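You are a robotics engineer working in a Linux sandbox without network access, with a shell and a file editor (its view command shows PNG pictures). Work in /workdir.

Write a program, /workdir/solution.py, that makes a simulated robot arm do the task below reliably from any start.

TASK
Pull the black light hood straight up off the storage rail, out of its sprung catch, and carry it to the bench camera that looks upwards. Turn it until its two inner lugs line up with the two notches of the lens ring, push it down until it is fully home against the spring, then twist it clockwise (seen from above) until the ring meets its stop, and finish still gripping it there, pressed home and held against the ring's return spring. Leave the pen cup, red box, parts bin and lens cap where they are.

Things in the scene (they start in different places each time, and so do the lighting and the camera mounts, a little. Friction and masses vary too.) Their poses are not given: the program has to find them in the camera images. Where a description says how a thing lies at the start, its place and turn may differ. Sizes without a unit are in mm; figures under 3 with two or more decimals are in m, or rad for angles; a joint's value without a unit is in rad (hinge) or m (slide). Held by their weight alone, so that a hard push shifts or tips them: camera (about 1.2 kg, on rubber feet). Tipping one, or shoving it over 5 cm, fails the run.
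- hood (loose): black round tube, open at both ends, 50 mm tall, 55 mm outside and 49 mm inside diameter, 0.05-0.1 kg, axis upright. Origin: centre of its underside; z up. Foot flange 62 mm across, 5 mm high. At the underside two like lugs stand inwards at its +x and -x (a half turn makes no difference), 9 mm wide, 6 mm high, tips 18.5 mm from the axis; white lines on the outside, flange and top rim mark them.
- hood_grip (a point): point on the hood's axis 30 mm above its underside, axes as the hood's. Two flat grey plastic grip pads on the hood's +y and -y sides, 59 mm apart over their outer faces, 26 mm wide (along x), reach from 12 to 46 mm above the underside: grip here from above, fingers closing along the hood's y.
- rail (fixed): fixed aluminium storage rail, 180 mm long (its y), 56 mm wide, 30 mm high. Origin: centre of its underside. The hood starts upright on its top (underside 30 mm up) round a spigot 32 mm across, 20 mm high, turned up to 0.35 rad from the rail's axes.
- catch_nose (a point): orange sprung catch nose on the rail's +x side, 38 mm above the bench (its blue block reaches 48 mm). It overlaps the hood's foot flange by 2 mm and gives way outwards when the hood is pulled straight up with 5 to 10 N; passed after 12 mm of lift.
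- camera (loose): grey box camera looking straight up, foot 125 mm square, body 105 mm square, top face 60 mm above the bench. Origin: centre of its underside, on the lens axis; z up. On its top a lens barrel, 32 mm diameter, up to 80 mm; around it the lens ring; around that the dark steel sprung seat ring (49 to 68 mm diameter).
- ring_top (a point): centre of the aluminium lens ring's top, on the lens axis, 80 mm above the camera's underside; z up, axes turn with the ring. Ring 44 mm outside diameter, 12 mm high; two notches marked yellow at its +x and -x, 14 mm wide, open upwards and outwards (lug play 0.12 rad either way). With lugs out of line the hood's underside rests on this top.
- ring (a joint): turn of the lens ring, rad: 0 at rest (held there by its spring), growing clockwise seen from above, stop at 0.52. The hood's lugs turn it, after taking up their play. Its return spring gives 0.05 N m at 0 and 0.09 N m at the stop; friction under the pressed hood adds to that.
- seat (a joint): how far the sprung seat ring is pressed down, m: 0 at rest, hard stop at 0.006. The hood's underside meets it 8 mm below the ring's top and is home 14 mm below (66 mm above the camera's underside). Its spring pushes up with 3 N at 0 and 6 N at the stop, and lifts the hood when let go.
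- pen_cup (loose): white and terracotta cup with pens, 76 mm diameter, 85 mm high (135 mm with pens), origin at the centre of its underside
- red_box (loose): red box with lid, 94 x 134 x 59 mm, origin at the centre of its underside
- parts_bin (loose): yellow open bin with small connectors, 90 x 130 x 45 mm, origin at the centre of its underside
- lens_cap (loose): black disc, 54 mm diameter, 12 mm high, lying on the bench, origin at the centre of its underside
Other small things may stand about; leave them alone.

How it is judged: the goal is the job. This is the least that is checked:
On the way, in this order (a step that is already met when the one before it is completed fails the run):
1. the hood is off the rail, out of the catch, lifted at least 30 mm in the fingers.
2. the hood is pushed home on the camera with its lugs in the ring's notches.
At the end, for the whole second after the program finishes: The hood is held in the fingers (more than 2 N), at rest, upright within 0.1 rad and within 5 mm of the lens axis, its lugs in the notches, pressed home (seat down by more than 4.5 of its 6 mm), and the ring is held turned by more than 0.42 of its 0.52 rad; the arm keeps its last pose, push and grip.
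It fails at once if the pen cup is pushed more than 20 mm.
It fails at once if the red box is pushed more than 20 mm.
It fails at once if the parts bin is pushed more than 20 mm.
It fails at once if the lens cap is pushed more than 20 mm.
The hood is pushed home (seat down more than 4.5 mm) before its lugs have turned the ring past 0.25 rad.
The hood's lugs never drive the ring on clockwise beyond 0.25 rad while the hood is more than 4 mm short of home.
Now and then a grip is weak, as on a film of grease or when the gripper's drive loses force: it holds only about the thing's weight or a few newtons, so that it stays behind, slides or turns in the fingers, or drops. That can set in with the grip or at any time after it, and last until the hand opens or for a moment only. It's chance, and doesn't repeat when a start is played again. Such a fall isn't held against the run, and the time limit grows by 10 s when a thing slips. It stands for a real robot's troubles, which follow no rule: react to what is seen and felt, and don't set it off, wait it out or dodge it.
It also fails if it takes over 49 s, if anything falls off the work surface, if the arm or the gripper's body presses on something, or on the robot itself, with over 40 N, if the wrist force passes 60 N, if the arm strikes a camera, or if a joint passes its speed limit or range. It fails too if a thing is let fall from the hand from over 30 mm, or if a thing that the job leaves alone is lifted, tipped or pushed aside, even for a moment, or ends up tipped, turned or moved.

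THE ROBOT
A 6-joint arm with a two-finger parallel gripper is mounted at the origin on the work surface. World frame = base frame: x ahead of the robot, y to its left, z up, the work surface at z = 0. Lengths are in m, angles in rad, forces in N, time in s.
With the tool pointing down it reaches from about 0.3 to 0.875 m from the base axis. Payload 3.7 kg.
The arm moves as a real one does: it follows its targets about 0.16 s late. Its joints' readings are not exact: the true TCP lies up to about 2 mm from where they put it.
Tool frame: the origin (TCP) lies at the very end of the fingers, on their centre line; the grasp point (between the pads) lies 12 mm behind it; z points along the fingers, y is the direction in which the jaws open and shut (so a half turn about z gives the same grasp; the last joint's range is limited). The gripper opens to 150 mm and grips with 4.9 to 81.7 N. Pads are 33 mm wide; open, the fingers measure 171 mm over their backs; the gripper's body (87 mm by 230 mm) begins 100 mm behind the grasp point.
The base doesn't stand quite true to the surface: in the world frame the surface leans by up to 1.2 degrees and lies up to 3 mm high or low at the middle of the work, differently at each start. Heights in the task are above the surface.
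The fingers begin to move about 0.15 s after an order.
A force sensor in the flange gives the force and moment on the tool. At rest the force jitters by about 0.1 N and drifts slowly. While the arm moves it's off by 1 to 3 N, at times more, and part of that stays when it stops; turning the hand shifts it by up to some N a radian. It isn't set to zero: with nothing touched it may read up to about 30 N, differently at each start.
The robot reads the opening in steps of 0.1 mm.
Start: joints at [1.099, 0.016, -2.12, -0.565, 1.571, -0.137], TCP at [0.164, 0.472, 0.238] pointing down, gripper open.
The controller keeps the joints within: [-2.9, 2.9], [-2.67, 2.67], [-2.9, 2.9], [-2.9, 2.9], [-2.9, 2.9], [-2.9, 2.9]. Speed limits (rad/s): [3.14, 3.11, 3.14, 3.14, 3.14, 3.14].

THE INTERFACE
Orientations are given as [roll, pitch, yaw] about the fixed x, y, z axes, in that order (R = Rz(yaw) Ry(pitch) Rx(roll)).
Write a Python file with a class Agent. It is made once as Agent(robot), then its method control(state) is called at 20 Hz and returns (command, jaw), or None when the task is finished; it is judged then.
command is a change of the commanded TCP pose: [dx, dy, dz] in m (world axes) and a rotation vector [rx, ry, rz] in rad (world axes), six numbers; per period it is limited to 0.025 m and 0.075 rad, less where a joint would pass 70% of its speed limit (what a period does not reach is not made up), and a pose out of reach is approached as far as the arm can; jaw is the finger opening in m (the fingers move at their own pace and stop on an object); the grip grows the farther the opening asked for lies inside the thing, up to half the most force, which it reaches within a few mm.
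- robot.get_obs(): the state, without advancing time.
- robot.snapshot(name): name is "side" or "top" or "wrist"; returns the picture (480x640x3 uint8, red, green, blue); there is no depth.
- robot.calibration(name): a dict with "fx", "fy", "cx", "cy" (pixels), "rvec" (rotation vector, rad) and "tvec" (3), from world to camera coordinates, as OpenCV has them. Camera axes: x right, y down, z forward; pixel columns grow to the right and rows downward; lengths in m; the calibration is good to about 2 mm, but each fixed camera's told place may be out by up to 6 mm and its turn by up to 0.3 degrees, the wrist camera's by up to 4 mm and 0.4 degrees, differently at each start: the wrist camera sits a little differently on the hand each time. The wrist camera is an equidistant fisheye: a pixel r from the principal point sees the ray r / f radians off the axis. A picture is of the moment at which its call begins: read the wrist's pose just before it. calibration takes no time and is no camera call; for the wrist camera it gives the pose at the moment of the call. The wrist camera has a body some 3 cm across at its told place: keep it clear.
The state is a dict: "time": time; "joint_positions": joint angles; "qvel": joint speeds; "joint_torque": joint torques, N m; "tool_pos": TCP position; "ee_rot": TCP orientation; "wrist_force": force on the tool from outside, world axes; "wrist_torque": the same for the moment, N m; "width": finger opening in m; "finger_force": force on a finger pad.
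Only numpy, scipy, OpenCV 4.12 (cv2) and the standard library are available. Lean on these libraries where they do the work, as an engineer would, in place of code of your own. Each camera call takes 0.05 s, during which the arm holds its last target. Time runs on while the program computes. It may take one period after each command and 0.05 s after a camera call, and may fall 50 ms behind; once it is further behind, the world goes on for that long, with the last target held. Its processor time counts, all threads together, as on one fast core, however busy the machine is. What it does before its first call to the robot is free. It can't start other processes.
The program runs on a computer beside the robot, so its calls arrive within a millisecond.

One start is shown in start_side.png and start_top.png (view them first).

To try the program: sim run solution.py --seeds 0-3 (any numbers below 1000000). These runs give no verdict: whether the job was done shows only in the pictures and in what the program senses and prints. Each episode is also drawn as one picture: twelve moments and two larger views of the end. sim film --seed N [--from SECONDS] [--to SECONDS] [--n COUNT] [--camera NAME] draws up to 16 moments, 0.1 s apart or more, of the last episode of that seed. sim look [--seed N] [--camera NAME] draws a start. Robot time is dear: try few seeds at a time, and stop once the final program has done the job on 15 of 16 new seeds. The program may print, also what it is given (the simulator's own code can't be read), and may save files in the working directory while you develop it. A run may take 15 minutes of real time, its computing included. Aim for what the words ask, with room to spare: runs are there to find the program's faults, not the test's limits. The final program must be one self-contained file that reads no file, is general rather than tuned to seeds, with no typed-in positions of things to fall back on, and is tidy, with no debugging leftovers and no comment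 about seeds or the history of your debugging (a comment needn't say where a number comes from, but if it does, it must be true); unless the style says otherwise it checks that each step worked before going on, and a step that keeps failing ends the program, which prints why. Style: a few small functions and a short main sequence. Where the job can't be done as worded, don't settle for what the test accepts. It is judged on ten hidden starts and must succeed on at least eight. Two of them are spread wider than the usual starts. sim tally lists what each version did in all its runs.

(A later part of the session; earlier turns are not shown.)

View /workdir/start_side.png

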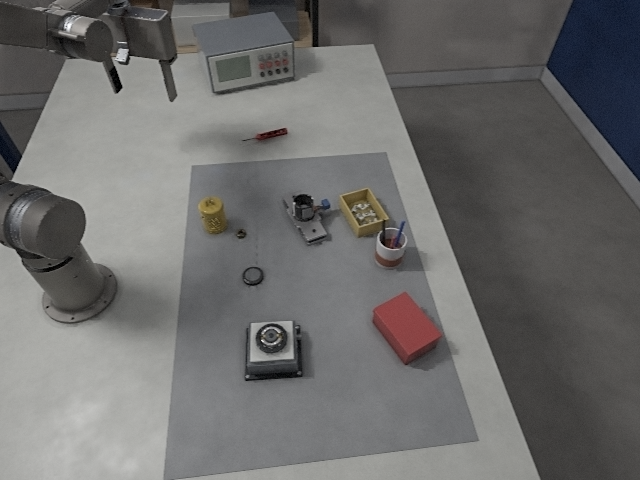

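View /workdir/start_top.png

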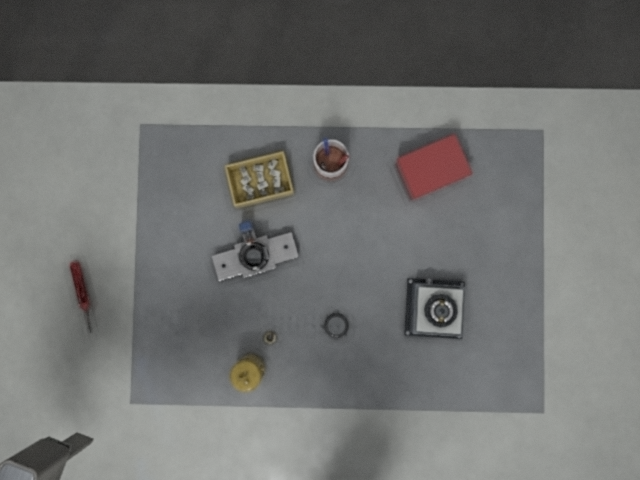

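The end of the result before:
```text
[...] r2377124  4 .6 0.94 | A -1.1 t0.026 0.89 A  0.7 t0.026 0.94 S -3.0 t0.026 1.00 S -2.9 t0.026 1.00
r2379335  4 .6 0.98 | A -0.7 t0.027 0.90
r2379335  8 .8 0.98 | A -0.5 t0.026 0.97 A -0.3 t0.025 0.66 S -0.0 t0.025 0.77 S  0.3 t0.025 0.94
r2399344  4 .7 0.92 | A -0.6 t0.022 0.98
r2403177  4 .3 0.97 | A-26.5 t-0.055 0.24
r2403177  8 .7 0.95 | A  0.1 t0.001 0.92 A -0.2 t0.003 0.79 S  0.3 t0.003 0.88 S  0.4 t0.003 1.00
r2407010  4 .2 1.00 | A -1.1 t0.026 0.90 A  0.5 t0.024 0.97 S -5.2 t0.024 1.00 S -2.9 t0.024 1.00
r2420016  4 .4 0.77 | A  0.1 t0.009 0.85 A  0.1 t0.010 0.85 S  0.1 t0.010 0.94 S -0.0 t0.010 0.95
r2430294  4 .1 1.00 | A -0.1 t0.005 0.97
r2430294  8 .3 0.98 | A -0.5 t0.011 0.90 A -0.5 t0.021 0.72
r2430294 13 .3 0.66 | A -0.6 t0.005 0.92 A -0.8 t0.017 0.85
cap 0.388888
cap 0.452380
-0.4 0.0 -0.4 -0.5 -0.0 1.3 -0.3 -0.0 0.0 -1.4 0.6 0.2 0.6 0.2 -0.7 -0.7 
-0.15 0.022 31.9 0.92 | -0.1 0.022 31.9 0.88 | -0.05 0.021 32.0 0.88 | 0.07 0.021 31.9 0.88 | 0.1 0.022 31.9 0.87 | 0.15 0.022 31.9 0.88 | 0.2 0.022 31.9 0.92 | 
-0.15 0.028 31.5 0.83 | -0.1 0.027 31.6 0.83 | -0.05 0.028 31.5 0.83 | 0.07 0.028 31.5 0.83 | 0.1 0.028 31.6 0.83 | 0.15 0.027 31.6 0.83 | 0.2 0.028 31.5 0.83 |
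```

```bash
cd /workdir; sim run solution.py --seeds 400-407 > o1.txt; grep -v -E "near|drawn|printed" o1.txt | cut -c1-130
```

```text
seed 400: ran (26.19 s, 0.39 s of it while the program computed)
  peaks (forces smoothed over 0.04 s; joint_speed as a share of its limit): {'wrist_N': 21.7, 'joint_speed': 0.37}
    ring at [0.5312 0.2337 0.0809], yaw -0.223 (fit 0.99); wrist camera off by [0.0001 0.0011]
    hood at [ 0.532  -0.2428  0.0776], yaw -0.466 (fit 0.84)
    gripped, rim at [-0.6  0.  32.1] mm from the fingertips (fit 0.95)
    in hand: slid -0.5 mm, tilt 0.015 (fit 0.94)
    in hand: slid -0.4 mm, tilt 0.022 (fit 0.80)
    pushing with 18.2 N, -1.4 mm above the expected home
    in hand: slid 0.3 mm, tilt 0.022 (fit 0.97)
    turned 0.665 rad; torque 0.46 N m (0.21 before the stop), push 16.7 N
    in hand: slid 0.4 mm, tilt 0.022 (fit 0.98)
    done: the hood is held home against the ring's stop
seed 401: ran (27.35 s, 0.4 s of it while the program computed)
  peaks (forces smoothed over 0.04 s; joint_speed as a share of its limit): {'wrist_N': 20.61, 'joint_speed': 0.37}
    ring at [ 0.4892 -0.1583  0.0765], yaw 0.534 (fit 0.96); wrist camera off by [-0.0034 -0.0008]
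    hood at [0.5294 0.2512 0.0804], yaw 0.219 (fit 0.83)
    no firm grip: 59.0 mm, 4.0 N
    gripped, rim at [-0.7 -0.2 32.1] mm from the fingertips (fit 0.81)
    in hand: slid -0.8 mm, tilt 0.023 (fit 0.78)
    in hand: slid 0.4 mm, tilt 0.021 (fit 0.78)
    pushing with 20.2 N, -1.6 mm above the expected home
    in hand: slid 0.2 mm, tilt 0.021 (fit 0.98)
    turned 0.666 rad; torque 0.39 N m (0.14 before the stop), push 17.2 N
    in hand: slid 0.1 mm, tilt 0.021 (fit 0.92)
    done: the hood is held home against the ring's stop
seed 402: ran (26.39 s, 0.39 s of it while the program computed)
  peaks (forces smoothed over 0.04 s; joint_speed as a share of its limit): {'wrist_N': 26.94, 'joint_speed': 0.49}
    ring at [0.3639 0.3094 0.0707], yaw 0.386 (fit 0.96); wrist camera off by [-0.      0.0002]
    hood at [ 0.5882 -0.1852  0.0794], yaw -0.433 (fit 0.85)
    gripped, rim at [-0.4  0.4 32.2] mm from the fingertips (fit 0.97)
    in hand: slid -0.1 mm, tilt 0.006 (fit 0.94)
    in hand: slid -0.7 mm, tilt 0.005 (fit 0.73)
    pushing with 18.0 N, -0.0 mm above the expected home
    in hand: slid 0.3 mm, tilt 0.005 (fit 0.89)
    turned 0.676 rad; torque 0.38 N m (0.13 before the stop), push 16.6 N
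    in hand: slid 0.6 mm, tilt 0.005 (fit 0.97)
    done: the hood is held home against the ring's stop
seed 403: ran (26.2 s, 0.35 s of it while the program computed)
  peaks (forces smoothed over 0.04 s; joint_speed as a share of its limit): {'wrist_N': 22.48, 'joint_speed': 0.38}
    ring at [0.5001 0.2818 0.0771], yaw 0.616 (fit 0.97); wrist camera off by [-0.0026  0.0028]
    hood at [ 0.5245 -0.2241  0.0783], yaw 0.452 (fit 0.82)
    gripped, rim at [-1.2  0.4 32.1] mm from the fingertips (fit 0.92)
    in hand: slid -1.0 mm, tilt 0.032 (fit 0.89)
    in hand: slid -0.2 mm, tilt 0.033 (fit 0.81)
    pushing with 21.0 N, -1.4 mm above the expected home
    in hand: slid 0.3 mm, tilt 0.033 (fit 0.88)
    turned 0.681 rad; torque 0.48 N m (0.20 before the stop), push 18.8 N
    in hand: slid 0.4 mm, tilt 0.033 (fit 0.97)
    done: the hood is held home against the ring's stop
seed 404: ran (26.1 s, 0.3 s of it while the program computed)
  peaks (forces smoothed over 0.04 s; joint_speed as a share of its limit): {'wrist_N': 21.75, 'joint_speed': 0.42}
    ring at [ 0.41   -0.1972  0.0724], yaw -0.041 (fit 0.96); wrist camera off by [-0.0029  0.004 ]
    hood at [0.5309 0.2026 0.0755], yaw 0.306 (fit 0.83)
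    gripped, rim at [-0.4  0.7 32.1] mm from the fingertips (fit 1.00)
    in hand: slid 0.1 mm, tilt -0.005 (fit 0.92)
    in hand: slid -0.0 mm, tilt -0.005 (fit 0.89)
    pushing with 21.3 N, 0.4 mm above the expected home
    in hand: slid 0.0 mm, tilt -0.005 (fit 1.00)
    turned 0.676 rad; torque 0.32 N m (0.06 before the stop), push 18.5 N
    in hand: slid 0.2 mm, tilt -0.005 (fit 0.98)
    done: the hood is held home against the ring's stop
seed 405: ran (25.4 s, 0.45 s of it while the program computed)
  peaks (forces smoothed over 0.04 s; joint_speed as a share of its limit): {'wrist_N': 25.81, 'joint_speed': 0.45}
    ring at [0.5205 0.1824 0.0753], yaw 0.082 (fit 0.98); wrist camera off by [-0.0004  0.0014]
    hood at [ 0.5437 -0.1357  0.0755], yaw 0.686 (fit 0.84)
    gripped, rim at [ 0.   0.6 32.2] mm from the fingertips (fit 0.98)
    in hand: slid -0.2 mm, tilt 0.000 (fit 0.83)
    in hand: slid 0.1 mm, tilt 0.006 (fit 0.79)
    pushing with 15.8 N, -0.2 mm above the expected home
    in hand: slid -0.1 mm, tilt 0.006 (fit 0.83)
    turned 0.636 rad; torque 0.46 N m (0.33 before the stop), push 18.8 N
    in hand: slid -0.2 mm, tilt 0.006 (fit 0.95)
    done: the hood is held home against the ring's stop
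seed 406: ran (25.97 s, 0.27 s of it while the program computed)
  peaks (forces smoothed over 0.04 s; joint_speed as a share of its limit): {'wrist_N': 17.72, 'joint_speed': 0.37}
    ring at [ 0.6457 -0.1637  0.0751], yaw 0.638 (fit 0.97); wrist camera off by [-0.0021  0.0026]
    hood at [0.4786 0.1499 0.0806], yaw 0.113 (fit 0.84)
    gripped, rim at [-0.6  0.5 32.1] mm from the fingertips (fit 0.92)
    in hand: slid -0.7 mm, tilt 0.026 (fit 0.94)
    in hand: slid -0.5 mm, tilt 0.031 (fit 0.83)
    pushing with 16.6 N, -1.3 mm above the expected home
    in hand: slid 0.3 mm, tilt 0.031 (fit 0.94)
    turned 0.676 rad; torque 0.21 N m (-0.03 before the stop), push 16.0 N
    in hand: slid 0.3 mm, tilt 0.031 (fit 0.92)
    done: the hood is held home against the ring's stop
seed 407: ran (28.52 s, 0.33 s of it while the program computed)
  peaks (forces smoothed over 0.04 s; joint_speed as a share of its limit): {'wrist_N': 26.47, 'joint_speed': 0.43}
    ring at [ 0.4182 -0.2716  0.0792], yaw 0.543 (fit 0.95); wrist camera off by [-0.0037 -0.0001]
    hood at [0.5311 0.223  0.0758], yaw 0.307 (fit 0.83)
    no firm grip: 59.0 mm, 1.8 N
    gripped, rim at [-0.5  0.8 32. ] mm from the fingertips (fit 0.92)
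    in hand: slid -0.6 mm, tilt 0.015 (fit 0.88)
    in hand: slid 0.2 mm, tilt 0.018 (fit 0.84)
    pushing with 24.4 N, -1.1 mm above the expected home
    in hand: slid 0.1 mm, tilt 0.018 (fit 0.95)
    turned 0.680 rad; torque 0.48 N m (0.19 before the stop), push 17.6 N
    in hand: slid 0.1 mm, tilt 0.018 (fit 0.97)
    done: the hood is held home against the ring's stop
8 run
```

```bash
cd /workdir; sim run solution.py --seeds 408-415 > o2.txt; grep -v -E "near|drawn|printed" o2.txt | cut -c1-130; grep drawn o1.txt o2.txt | grep -E "405|415"
```

```text
seed 408: ran (27.45 s, 0.4 s of it while the program computed)
  peaks (forces smoothed over 0.04 s; joint_speed as a share of its limit): {'wrist_N': 20.85, 'joint_speed': 0.37}
    ring at [ 0.5688 -0.2692  0.0711], yaw 0.250 (fit 0.95); wrist camera off by [ 0.0004 -0.0035]
    hood at [0.4453 0.2019 0.0775], yaw -0.608 (fit 0.89)
    gripped, rim at [-0.5 -0.4 32.1] mm from the fingertips (fit 0.97)
    in hand: slid -0.7 mm, tilt 0.020 (fit 0.92)
    in hand: slid -0.2 mm, tilt 0.027 (fit 0.89)
    pushing with 15.9 N, -1.2 mm above the expected home
    in hand: slid 0.5 mm, tilt 0.027 (fit 1.00)
    turned 0.662 rad; torque 0.39 N m (0.14 before the stop), push 19.6 N
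    in hand: slid 0.5 mm, tilt 0.027 (fit 0.94)
    done: the hood is held home against the ring's stop
seed 409: ran (27.49 s, 0.39 s of it while the program computed)
  peaks (forces smoothed over 0.04 s; joint_speed as a share of its limit): {'wrist_N': 23.68, 'joint_speed': 0.45}
    ring at [ 0.4049 -0.2564  0.0747], yaw 0.792 (fit 0.99); wrist camera off by [0.0023 0.0011]
    hood at [0.5754 0.1696 0.076 ], yaw 0.660 (fit 0.86)
    gripped, rim at [-0.6  0.6 32.1] mm from the fingertips (fit 0.98)
    in hand: slid -0.5 mm, tilt 0.015 (fit 0.98)
    in hand: slid 0.0 mm, tilt 0.012 (fit 0.81)
    pushing with 22.6 N, -0.4 mm above the expected home
    in hand: slid 0.1 mm, tilt 0.012 (fit 0.98)
    turned 0.681 rad; torque 0.49 N m (0.23 before the stop), push 16.6 N
    in hand: slid 0.2 mm, tilt 0.012 (fit 0.98)
    done: the hood is held home against the ring's stop
seed 410: ran (28.0 s, 0.35 s of it while the program computed)
  peaks (forces smoothed over 0.04 s; joint_speed as a share of its limit): {'wrist_N': 23.25, 'joint_speed': 0.38}
    ring at [ 0.5056 -0.2806  0.0736], yaw -0.132 (fit 1.00); wrist camera off by [0.0013 0.0004]
    hood at [0.5794 0.2738 0.0801], yaw -0.380 (fit 0.83)
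    gripped, rim at [-0.6  0.6 32.1] mm from the fingertips (fit 1.00)
    in hand: slid -0.7 mm, tilt 0.021 (fit 0.98)
    in hand: slid 0.3 mm, tilt 0.017 (fit 0.95)
    pushing with 18.6 N, -0.2 mm above the expected home
    in hand: slid -0.0 mm, tilt 0.017 (fit 1.00)
    turned 0.661 rad; torque 0.49 N m (0.23 before the stop), push 18.8 N
    in hand: slid -0.0 mm, tilt 0.017 (fit 0.94)
    done: the hood is held home against the ring's stop
seed 411: ran (25.9 s, 0.4 s of it while the program computed)
  peaks (forces smoothed over 0.04 s; joint_speed as a share of its limit): {'wrist_N': 25.96, 'joint_speed': 0.37}
    ring at [0.4804 0.226  0.0752], yaw 0.791 (fit 0.98); wrist camera off by [ 0.0019 -0.0008]
    hood at [ 0.5248 -0.1589  0.0779], yaw -0.003 (fit 0.81)
    gripped, rim at [-0.  -0.1 32.2] mm from the fingertips (fit 0.98)
    in hand: slid -0.5 mm, tilt 0.009 (fit 0.92)
    in hand: slid 0.3 mm, tilt 0.007 (fit 0.95)
    pushing with 17.7 N, -0.1 mm above the expected home
    in hand: slid 0.1 mm, tilt 0.007 (fit 0.98)
    turned 0.664 rad; torque 0.34 N m (0.12 before the stop), push 16.8 N
    in hand: slid -0.0 mm, tilt 0.007 (fit 0.97)
    done: the hood is held home against the ring's stop
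seed 412: ran (26.28 s, 0.33 s of it while the program computed)
  peaks (forces smoothed over 0.04 s; joint_speed as a share of its limit): {'wrist_N': 27.51, 'joint_speed': 0.43}
    ring at [ 0.4125 -0.2363  0.0745], yaw -0.753 (fit 0.97); wrist camera off by [-0.0032 -0.0021]
    hood at [0.5247 0.1311 0.0792], yaw -0.627 (fit 0.84)
    gripped, rim at [-0.7 -0.4 32.1] mm from the fingertips (fit 1.00)
    in hand: slid -0.8 mm, tilt 0.028 (fit 0.94)
    in hand: slid -0.1 mm, tilt 0.030 (fit 0.87)
    pushing with 25.9 N, -0.6 mm above the expected home
    in hand: slid 0.1 mm, tilt 0.030 (fit 0.92)
    turned 0.675 rad; torque 0.42 N m (0.15 before the stop), push 17.2 N
    in hand: slid -0.1 mm, tilt 0.030 (fit 0.94)
    done: the hood is held home against the ring's stop
seed 413: ran (27.07 s, 0.28 s of it while the program computed)
  peaks (forces smoothed over 0.04 s; joint_speed as a share of its limit): {'wrist_N': 22.67, 'joint_speed': 0.37}
    ring at [ 0.5405 -0.2733  0.0748], yaw -0.488 (fit 0.89); wrist camera off by [-0.0015 -0.0017]
    hood at [0.5582 0.1685 0.0782], yaw -0.590 (fit 0.87)
    gripped, rim at [-0.3  0.  32.1] mm from the fingertips (fit 0.94)
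    in hand: slid -0.6 mm, tilt 0.015 (fit 0.86)
    in hand: slid 0.3 mm, tilt 0.017 (fit 0.79)
    pushing with 15.4 N, -0.6 mm above the expected home
    in hand: slid 0.2 mm, tilt 0.017 (fit 0.91)
    turned 0.662 rad; torque 0.44 N m (0.20 before the stop), push 17.8 N
    in hand: slid 0.1 mm, tilt 0.017 (fit 0.95)
    done: the hood is held home against the ring's stop
seed 414: ran (27.07 s, 0.32 s of it while the program computed)
  peaks (forces smoothed over 0.04 s; joint_speed as a share of its limit): {'wrist_N': 22.02, 'joint_speed': 0.37}
    ring at [ 0.5335 -0.2049  0.0797], yaw 0.130 (fit 0.98); wrist camera off by [ 0.0001 -0.0012]
    hood at [0.6035 0.2691 0.0761], yaw -0.283 (fit 0.87)
    gripped, rim at [-0.4  0.7 32.1] mm from the fingertips (fit 1.00)
    in hand: slid -0.5 mm, tilt 0.018 (fit 0.94)
    in hand: slid -0.0 mm, tilt 0.014 (fit 0.84)
    pushing with 20.5 N, -0.7 mm above the expected home
    in hand: slid 0.2 mm, tilt 0.014 (fit 0.95)
    turned 0.666 rad; torque 0.42 N m (0.15 before the stop), push 18.1 N
    in hand: slid 0.3 mm, tilt 0.014 (fit 0.94)
    done: the hood is held home against the ring's stop
seed 415: ran (25.33 s, 0.28 s of it while the program computed)
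  peaks (forces smoothed over 0.04 s; joint_speed as a share of its limit): {'wrist_N': 21.68, 'joint_speed': 0.37}
    ring at [ 0.5184 -0.1258  0.0735], yaw 0.642 (fit 0.99); wrist camera off by [-0.0033 -0.0015]
    hood at [0.4148 0.1664 0.0736], yaw 0.157 (fit 0.86)
    gripped, rim at [-0.3  0.5 32.1] mm from the fingertips (fit 0.92)
    in hand: slid -0.7 mm, tilt 0.006 (fit 0.92)
    in hand: slid 0.5 mm, tilt 0.005 (fit 0.91)
    pushing with 20.7 N, 0.1 mm above the expected home
    in hand: slid 0.1 mm, tilt 0.005 (fit 0.92)
    turned 0.696 rad; torque 0.47 N m (0.21 before the stop), push 20.4 N
    in hand: slid 0.1 mm, tilt 0.005 (fit 0.92)
    done: the hood is held home against the ring's stop
8 run
o1.txt:seed 405 drawn, picture: /workdir/pics/film_40_405.png
o2.txt:seed 415 drawn, picture: /workdir/pics/film_48_415.png
```

```bash
cd /workdir; python3 -c "
import cv2,glob,numpy as np
I=[cv2.imread(glob.glob(f'pics/film_*_{s}.png')[0]) for s in range(400,416)]
T=[np.hstack([i[0:225,0:300][60:,40:240],i[450:675,900:1200][60:,40:240],cv2.resize(i[835:985,210:380],(187,165))]) for i in I]
cv2.imwrite('m.png',np.vstack([np.hstack(T[k:k+2]) for k in range(0,16,2)]))"; sim tally; grep -n -i -E "seed|dbg|debug|open\(" solution.py; wc -l solution.py
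```

View /workdir/m.png

View /workdir/pics/film_40_405.png

```text
versions 1-3: 6 runs
version 4, dev.py: 1 runs, on seeds 1; peak wrist force 15 N, highest fall 0 mm, largest shift of a thing to be left alone 0 mm
version 5, dev.py: 4 runs, on seeds 2-5; peak wrist force 20 N, highest fall 1 mm, largest shift of a thing to be left alone 0 mm
version 6, dev.py: 5 runs, on seeds 5-9; peak wrist force 27 N, highest fall 1 mm, largest shift of a thing to be left alone 0 mm
version 7, dev.py: 1 runs, on seeds 104; peak wrist force 4 N, highest fall 102 mm, largest shift of a thing to be left alone 0 mm
version 8, dev.py: 1 runs, on seeds 112; peak wrist force 22 N, highest fall 71 mm, largest shift of a thing to be left alone 0 mm
version 9, dev.py: 1 runs, on seeds 120; peak wrist force 24 N, highest fall 13 mm, largest shift of a thing to be left alone 0 mm
version 10, solution.py: 4 runs, on seeds 200-203; peak wrist force 28 N, highest fall 0 mm, largest shift of a thing to be left alone 0 mm
version 11, dev.py: 1 runs, on seeds 203; peak wrist force 26 N, highest fall 0 mm, largest shift of a thing to be left alone 0 mm
version 12, solution.py: 6 runs, on seeds 300-305; peak wrist force 26 N, highest fall 0 mm, largest shift of a thing to be left alone 0 mm
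version 13, dev.py: 1 runs, on seeds 302; peak wrist force 19 N, highest fall 1 mm, largest shift of a thing to be left alone 0 mm
version 14, solution.py: 1 runs, on seeds 302; peak wrist force 22 N, highest fall 0 mm, largest shift of a thing to be left alone 0 mm
version 15, solution.py as it stands: 16 runs, on seeds 400-415; peak wrist force 28 N, highest fall 0 mm, largest shift of a thing to be left alone 0 mm
359:    def open(self):
479:        yield from arm.open()
594:    yield from arm.open()
618:    yield from arm.open()
662 solution.py
```

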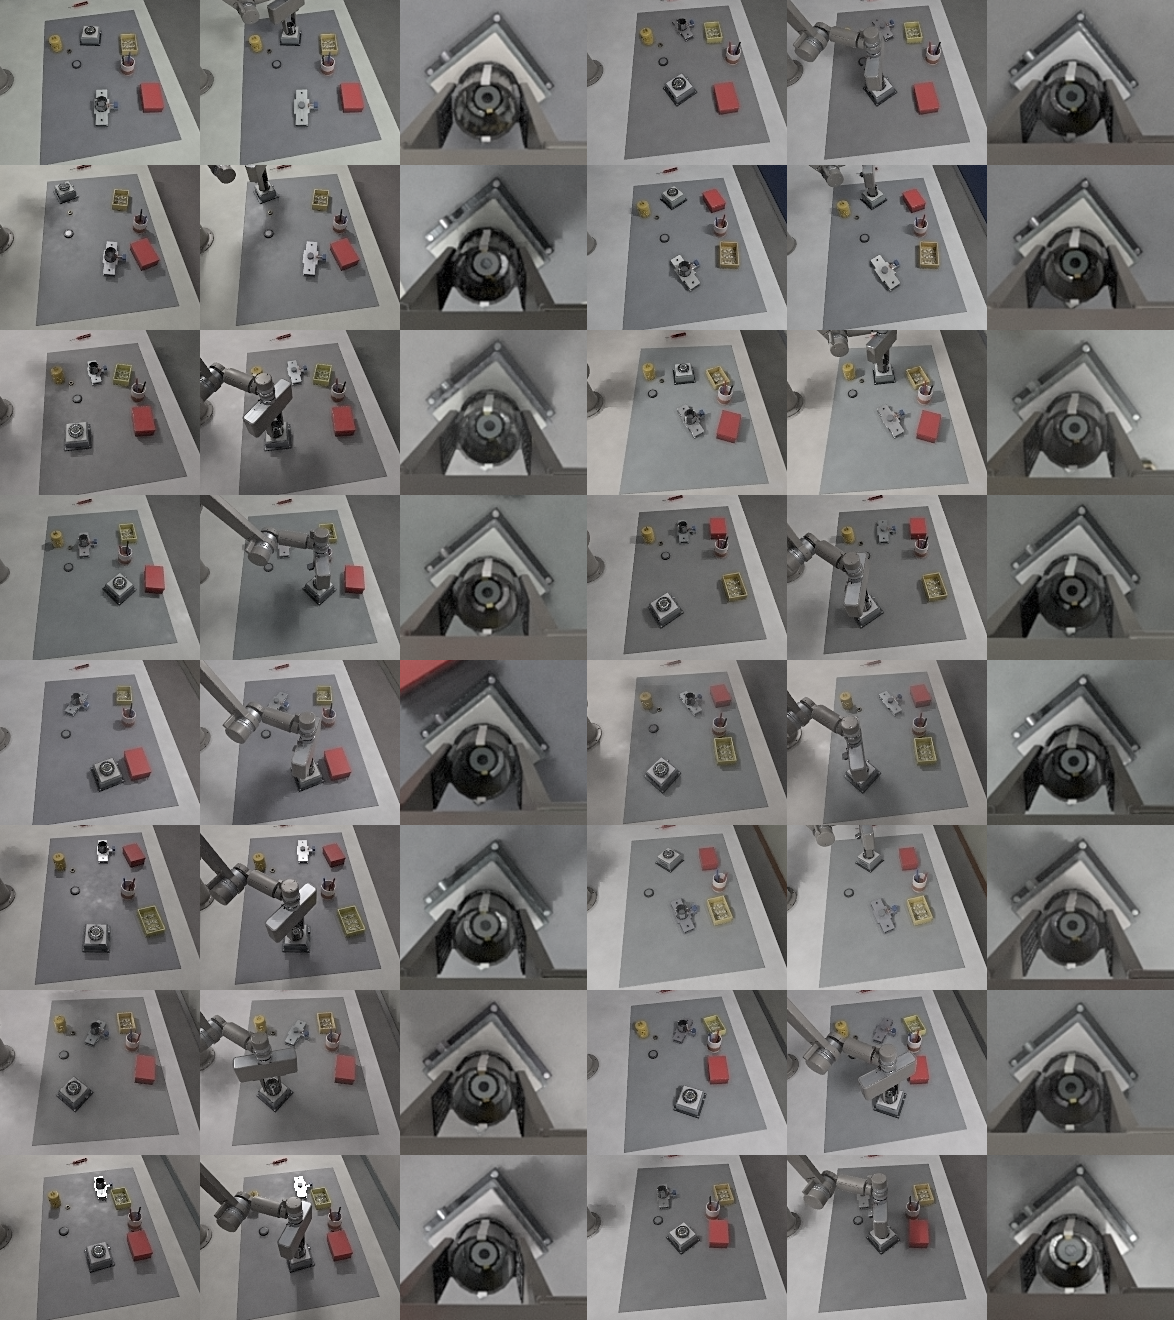

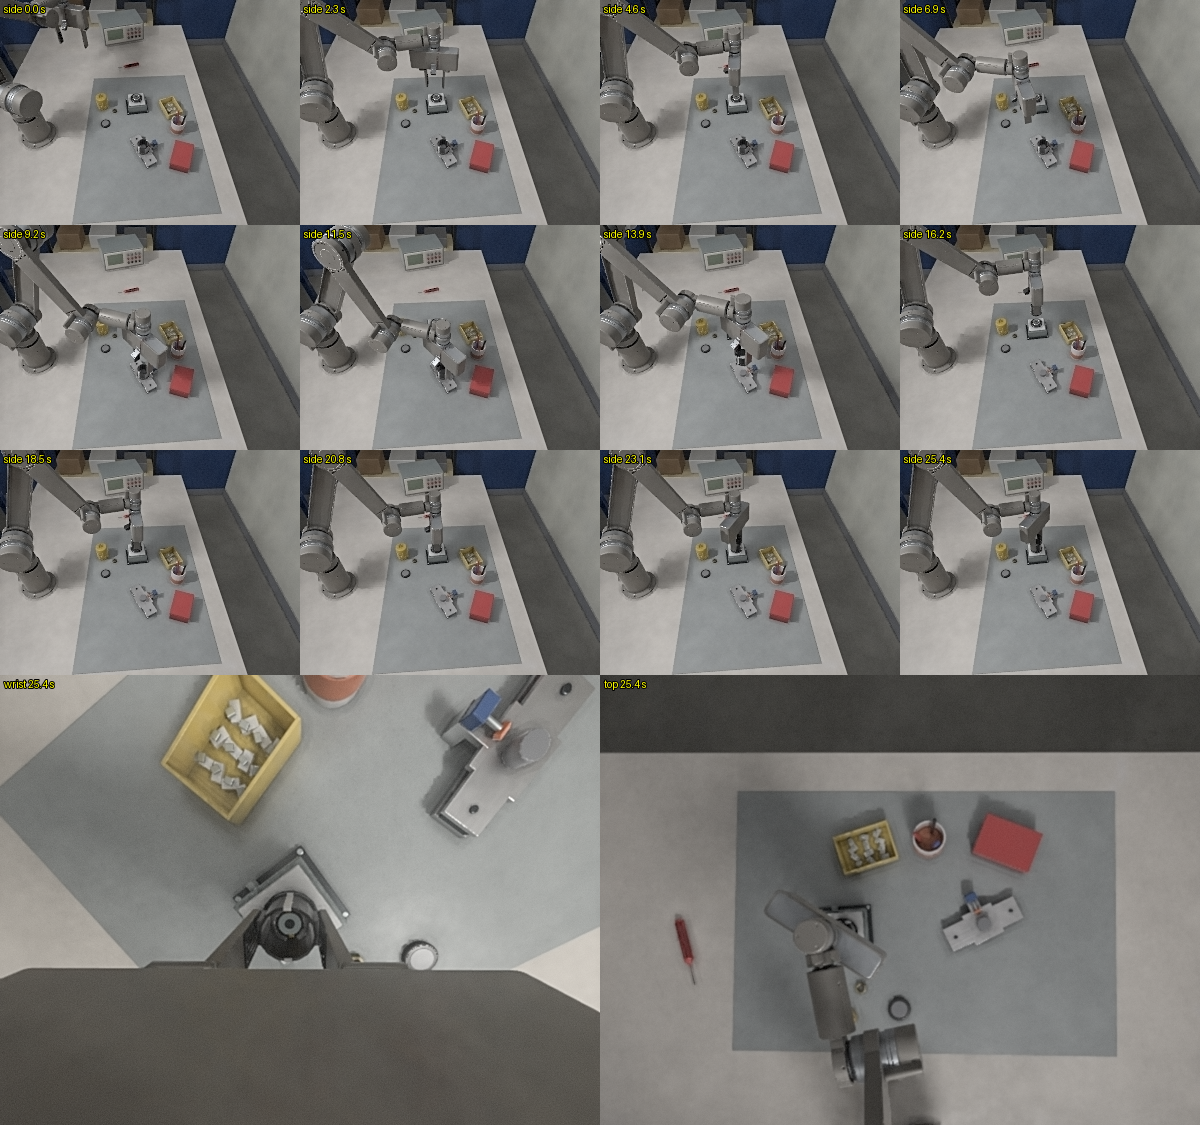

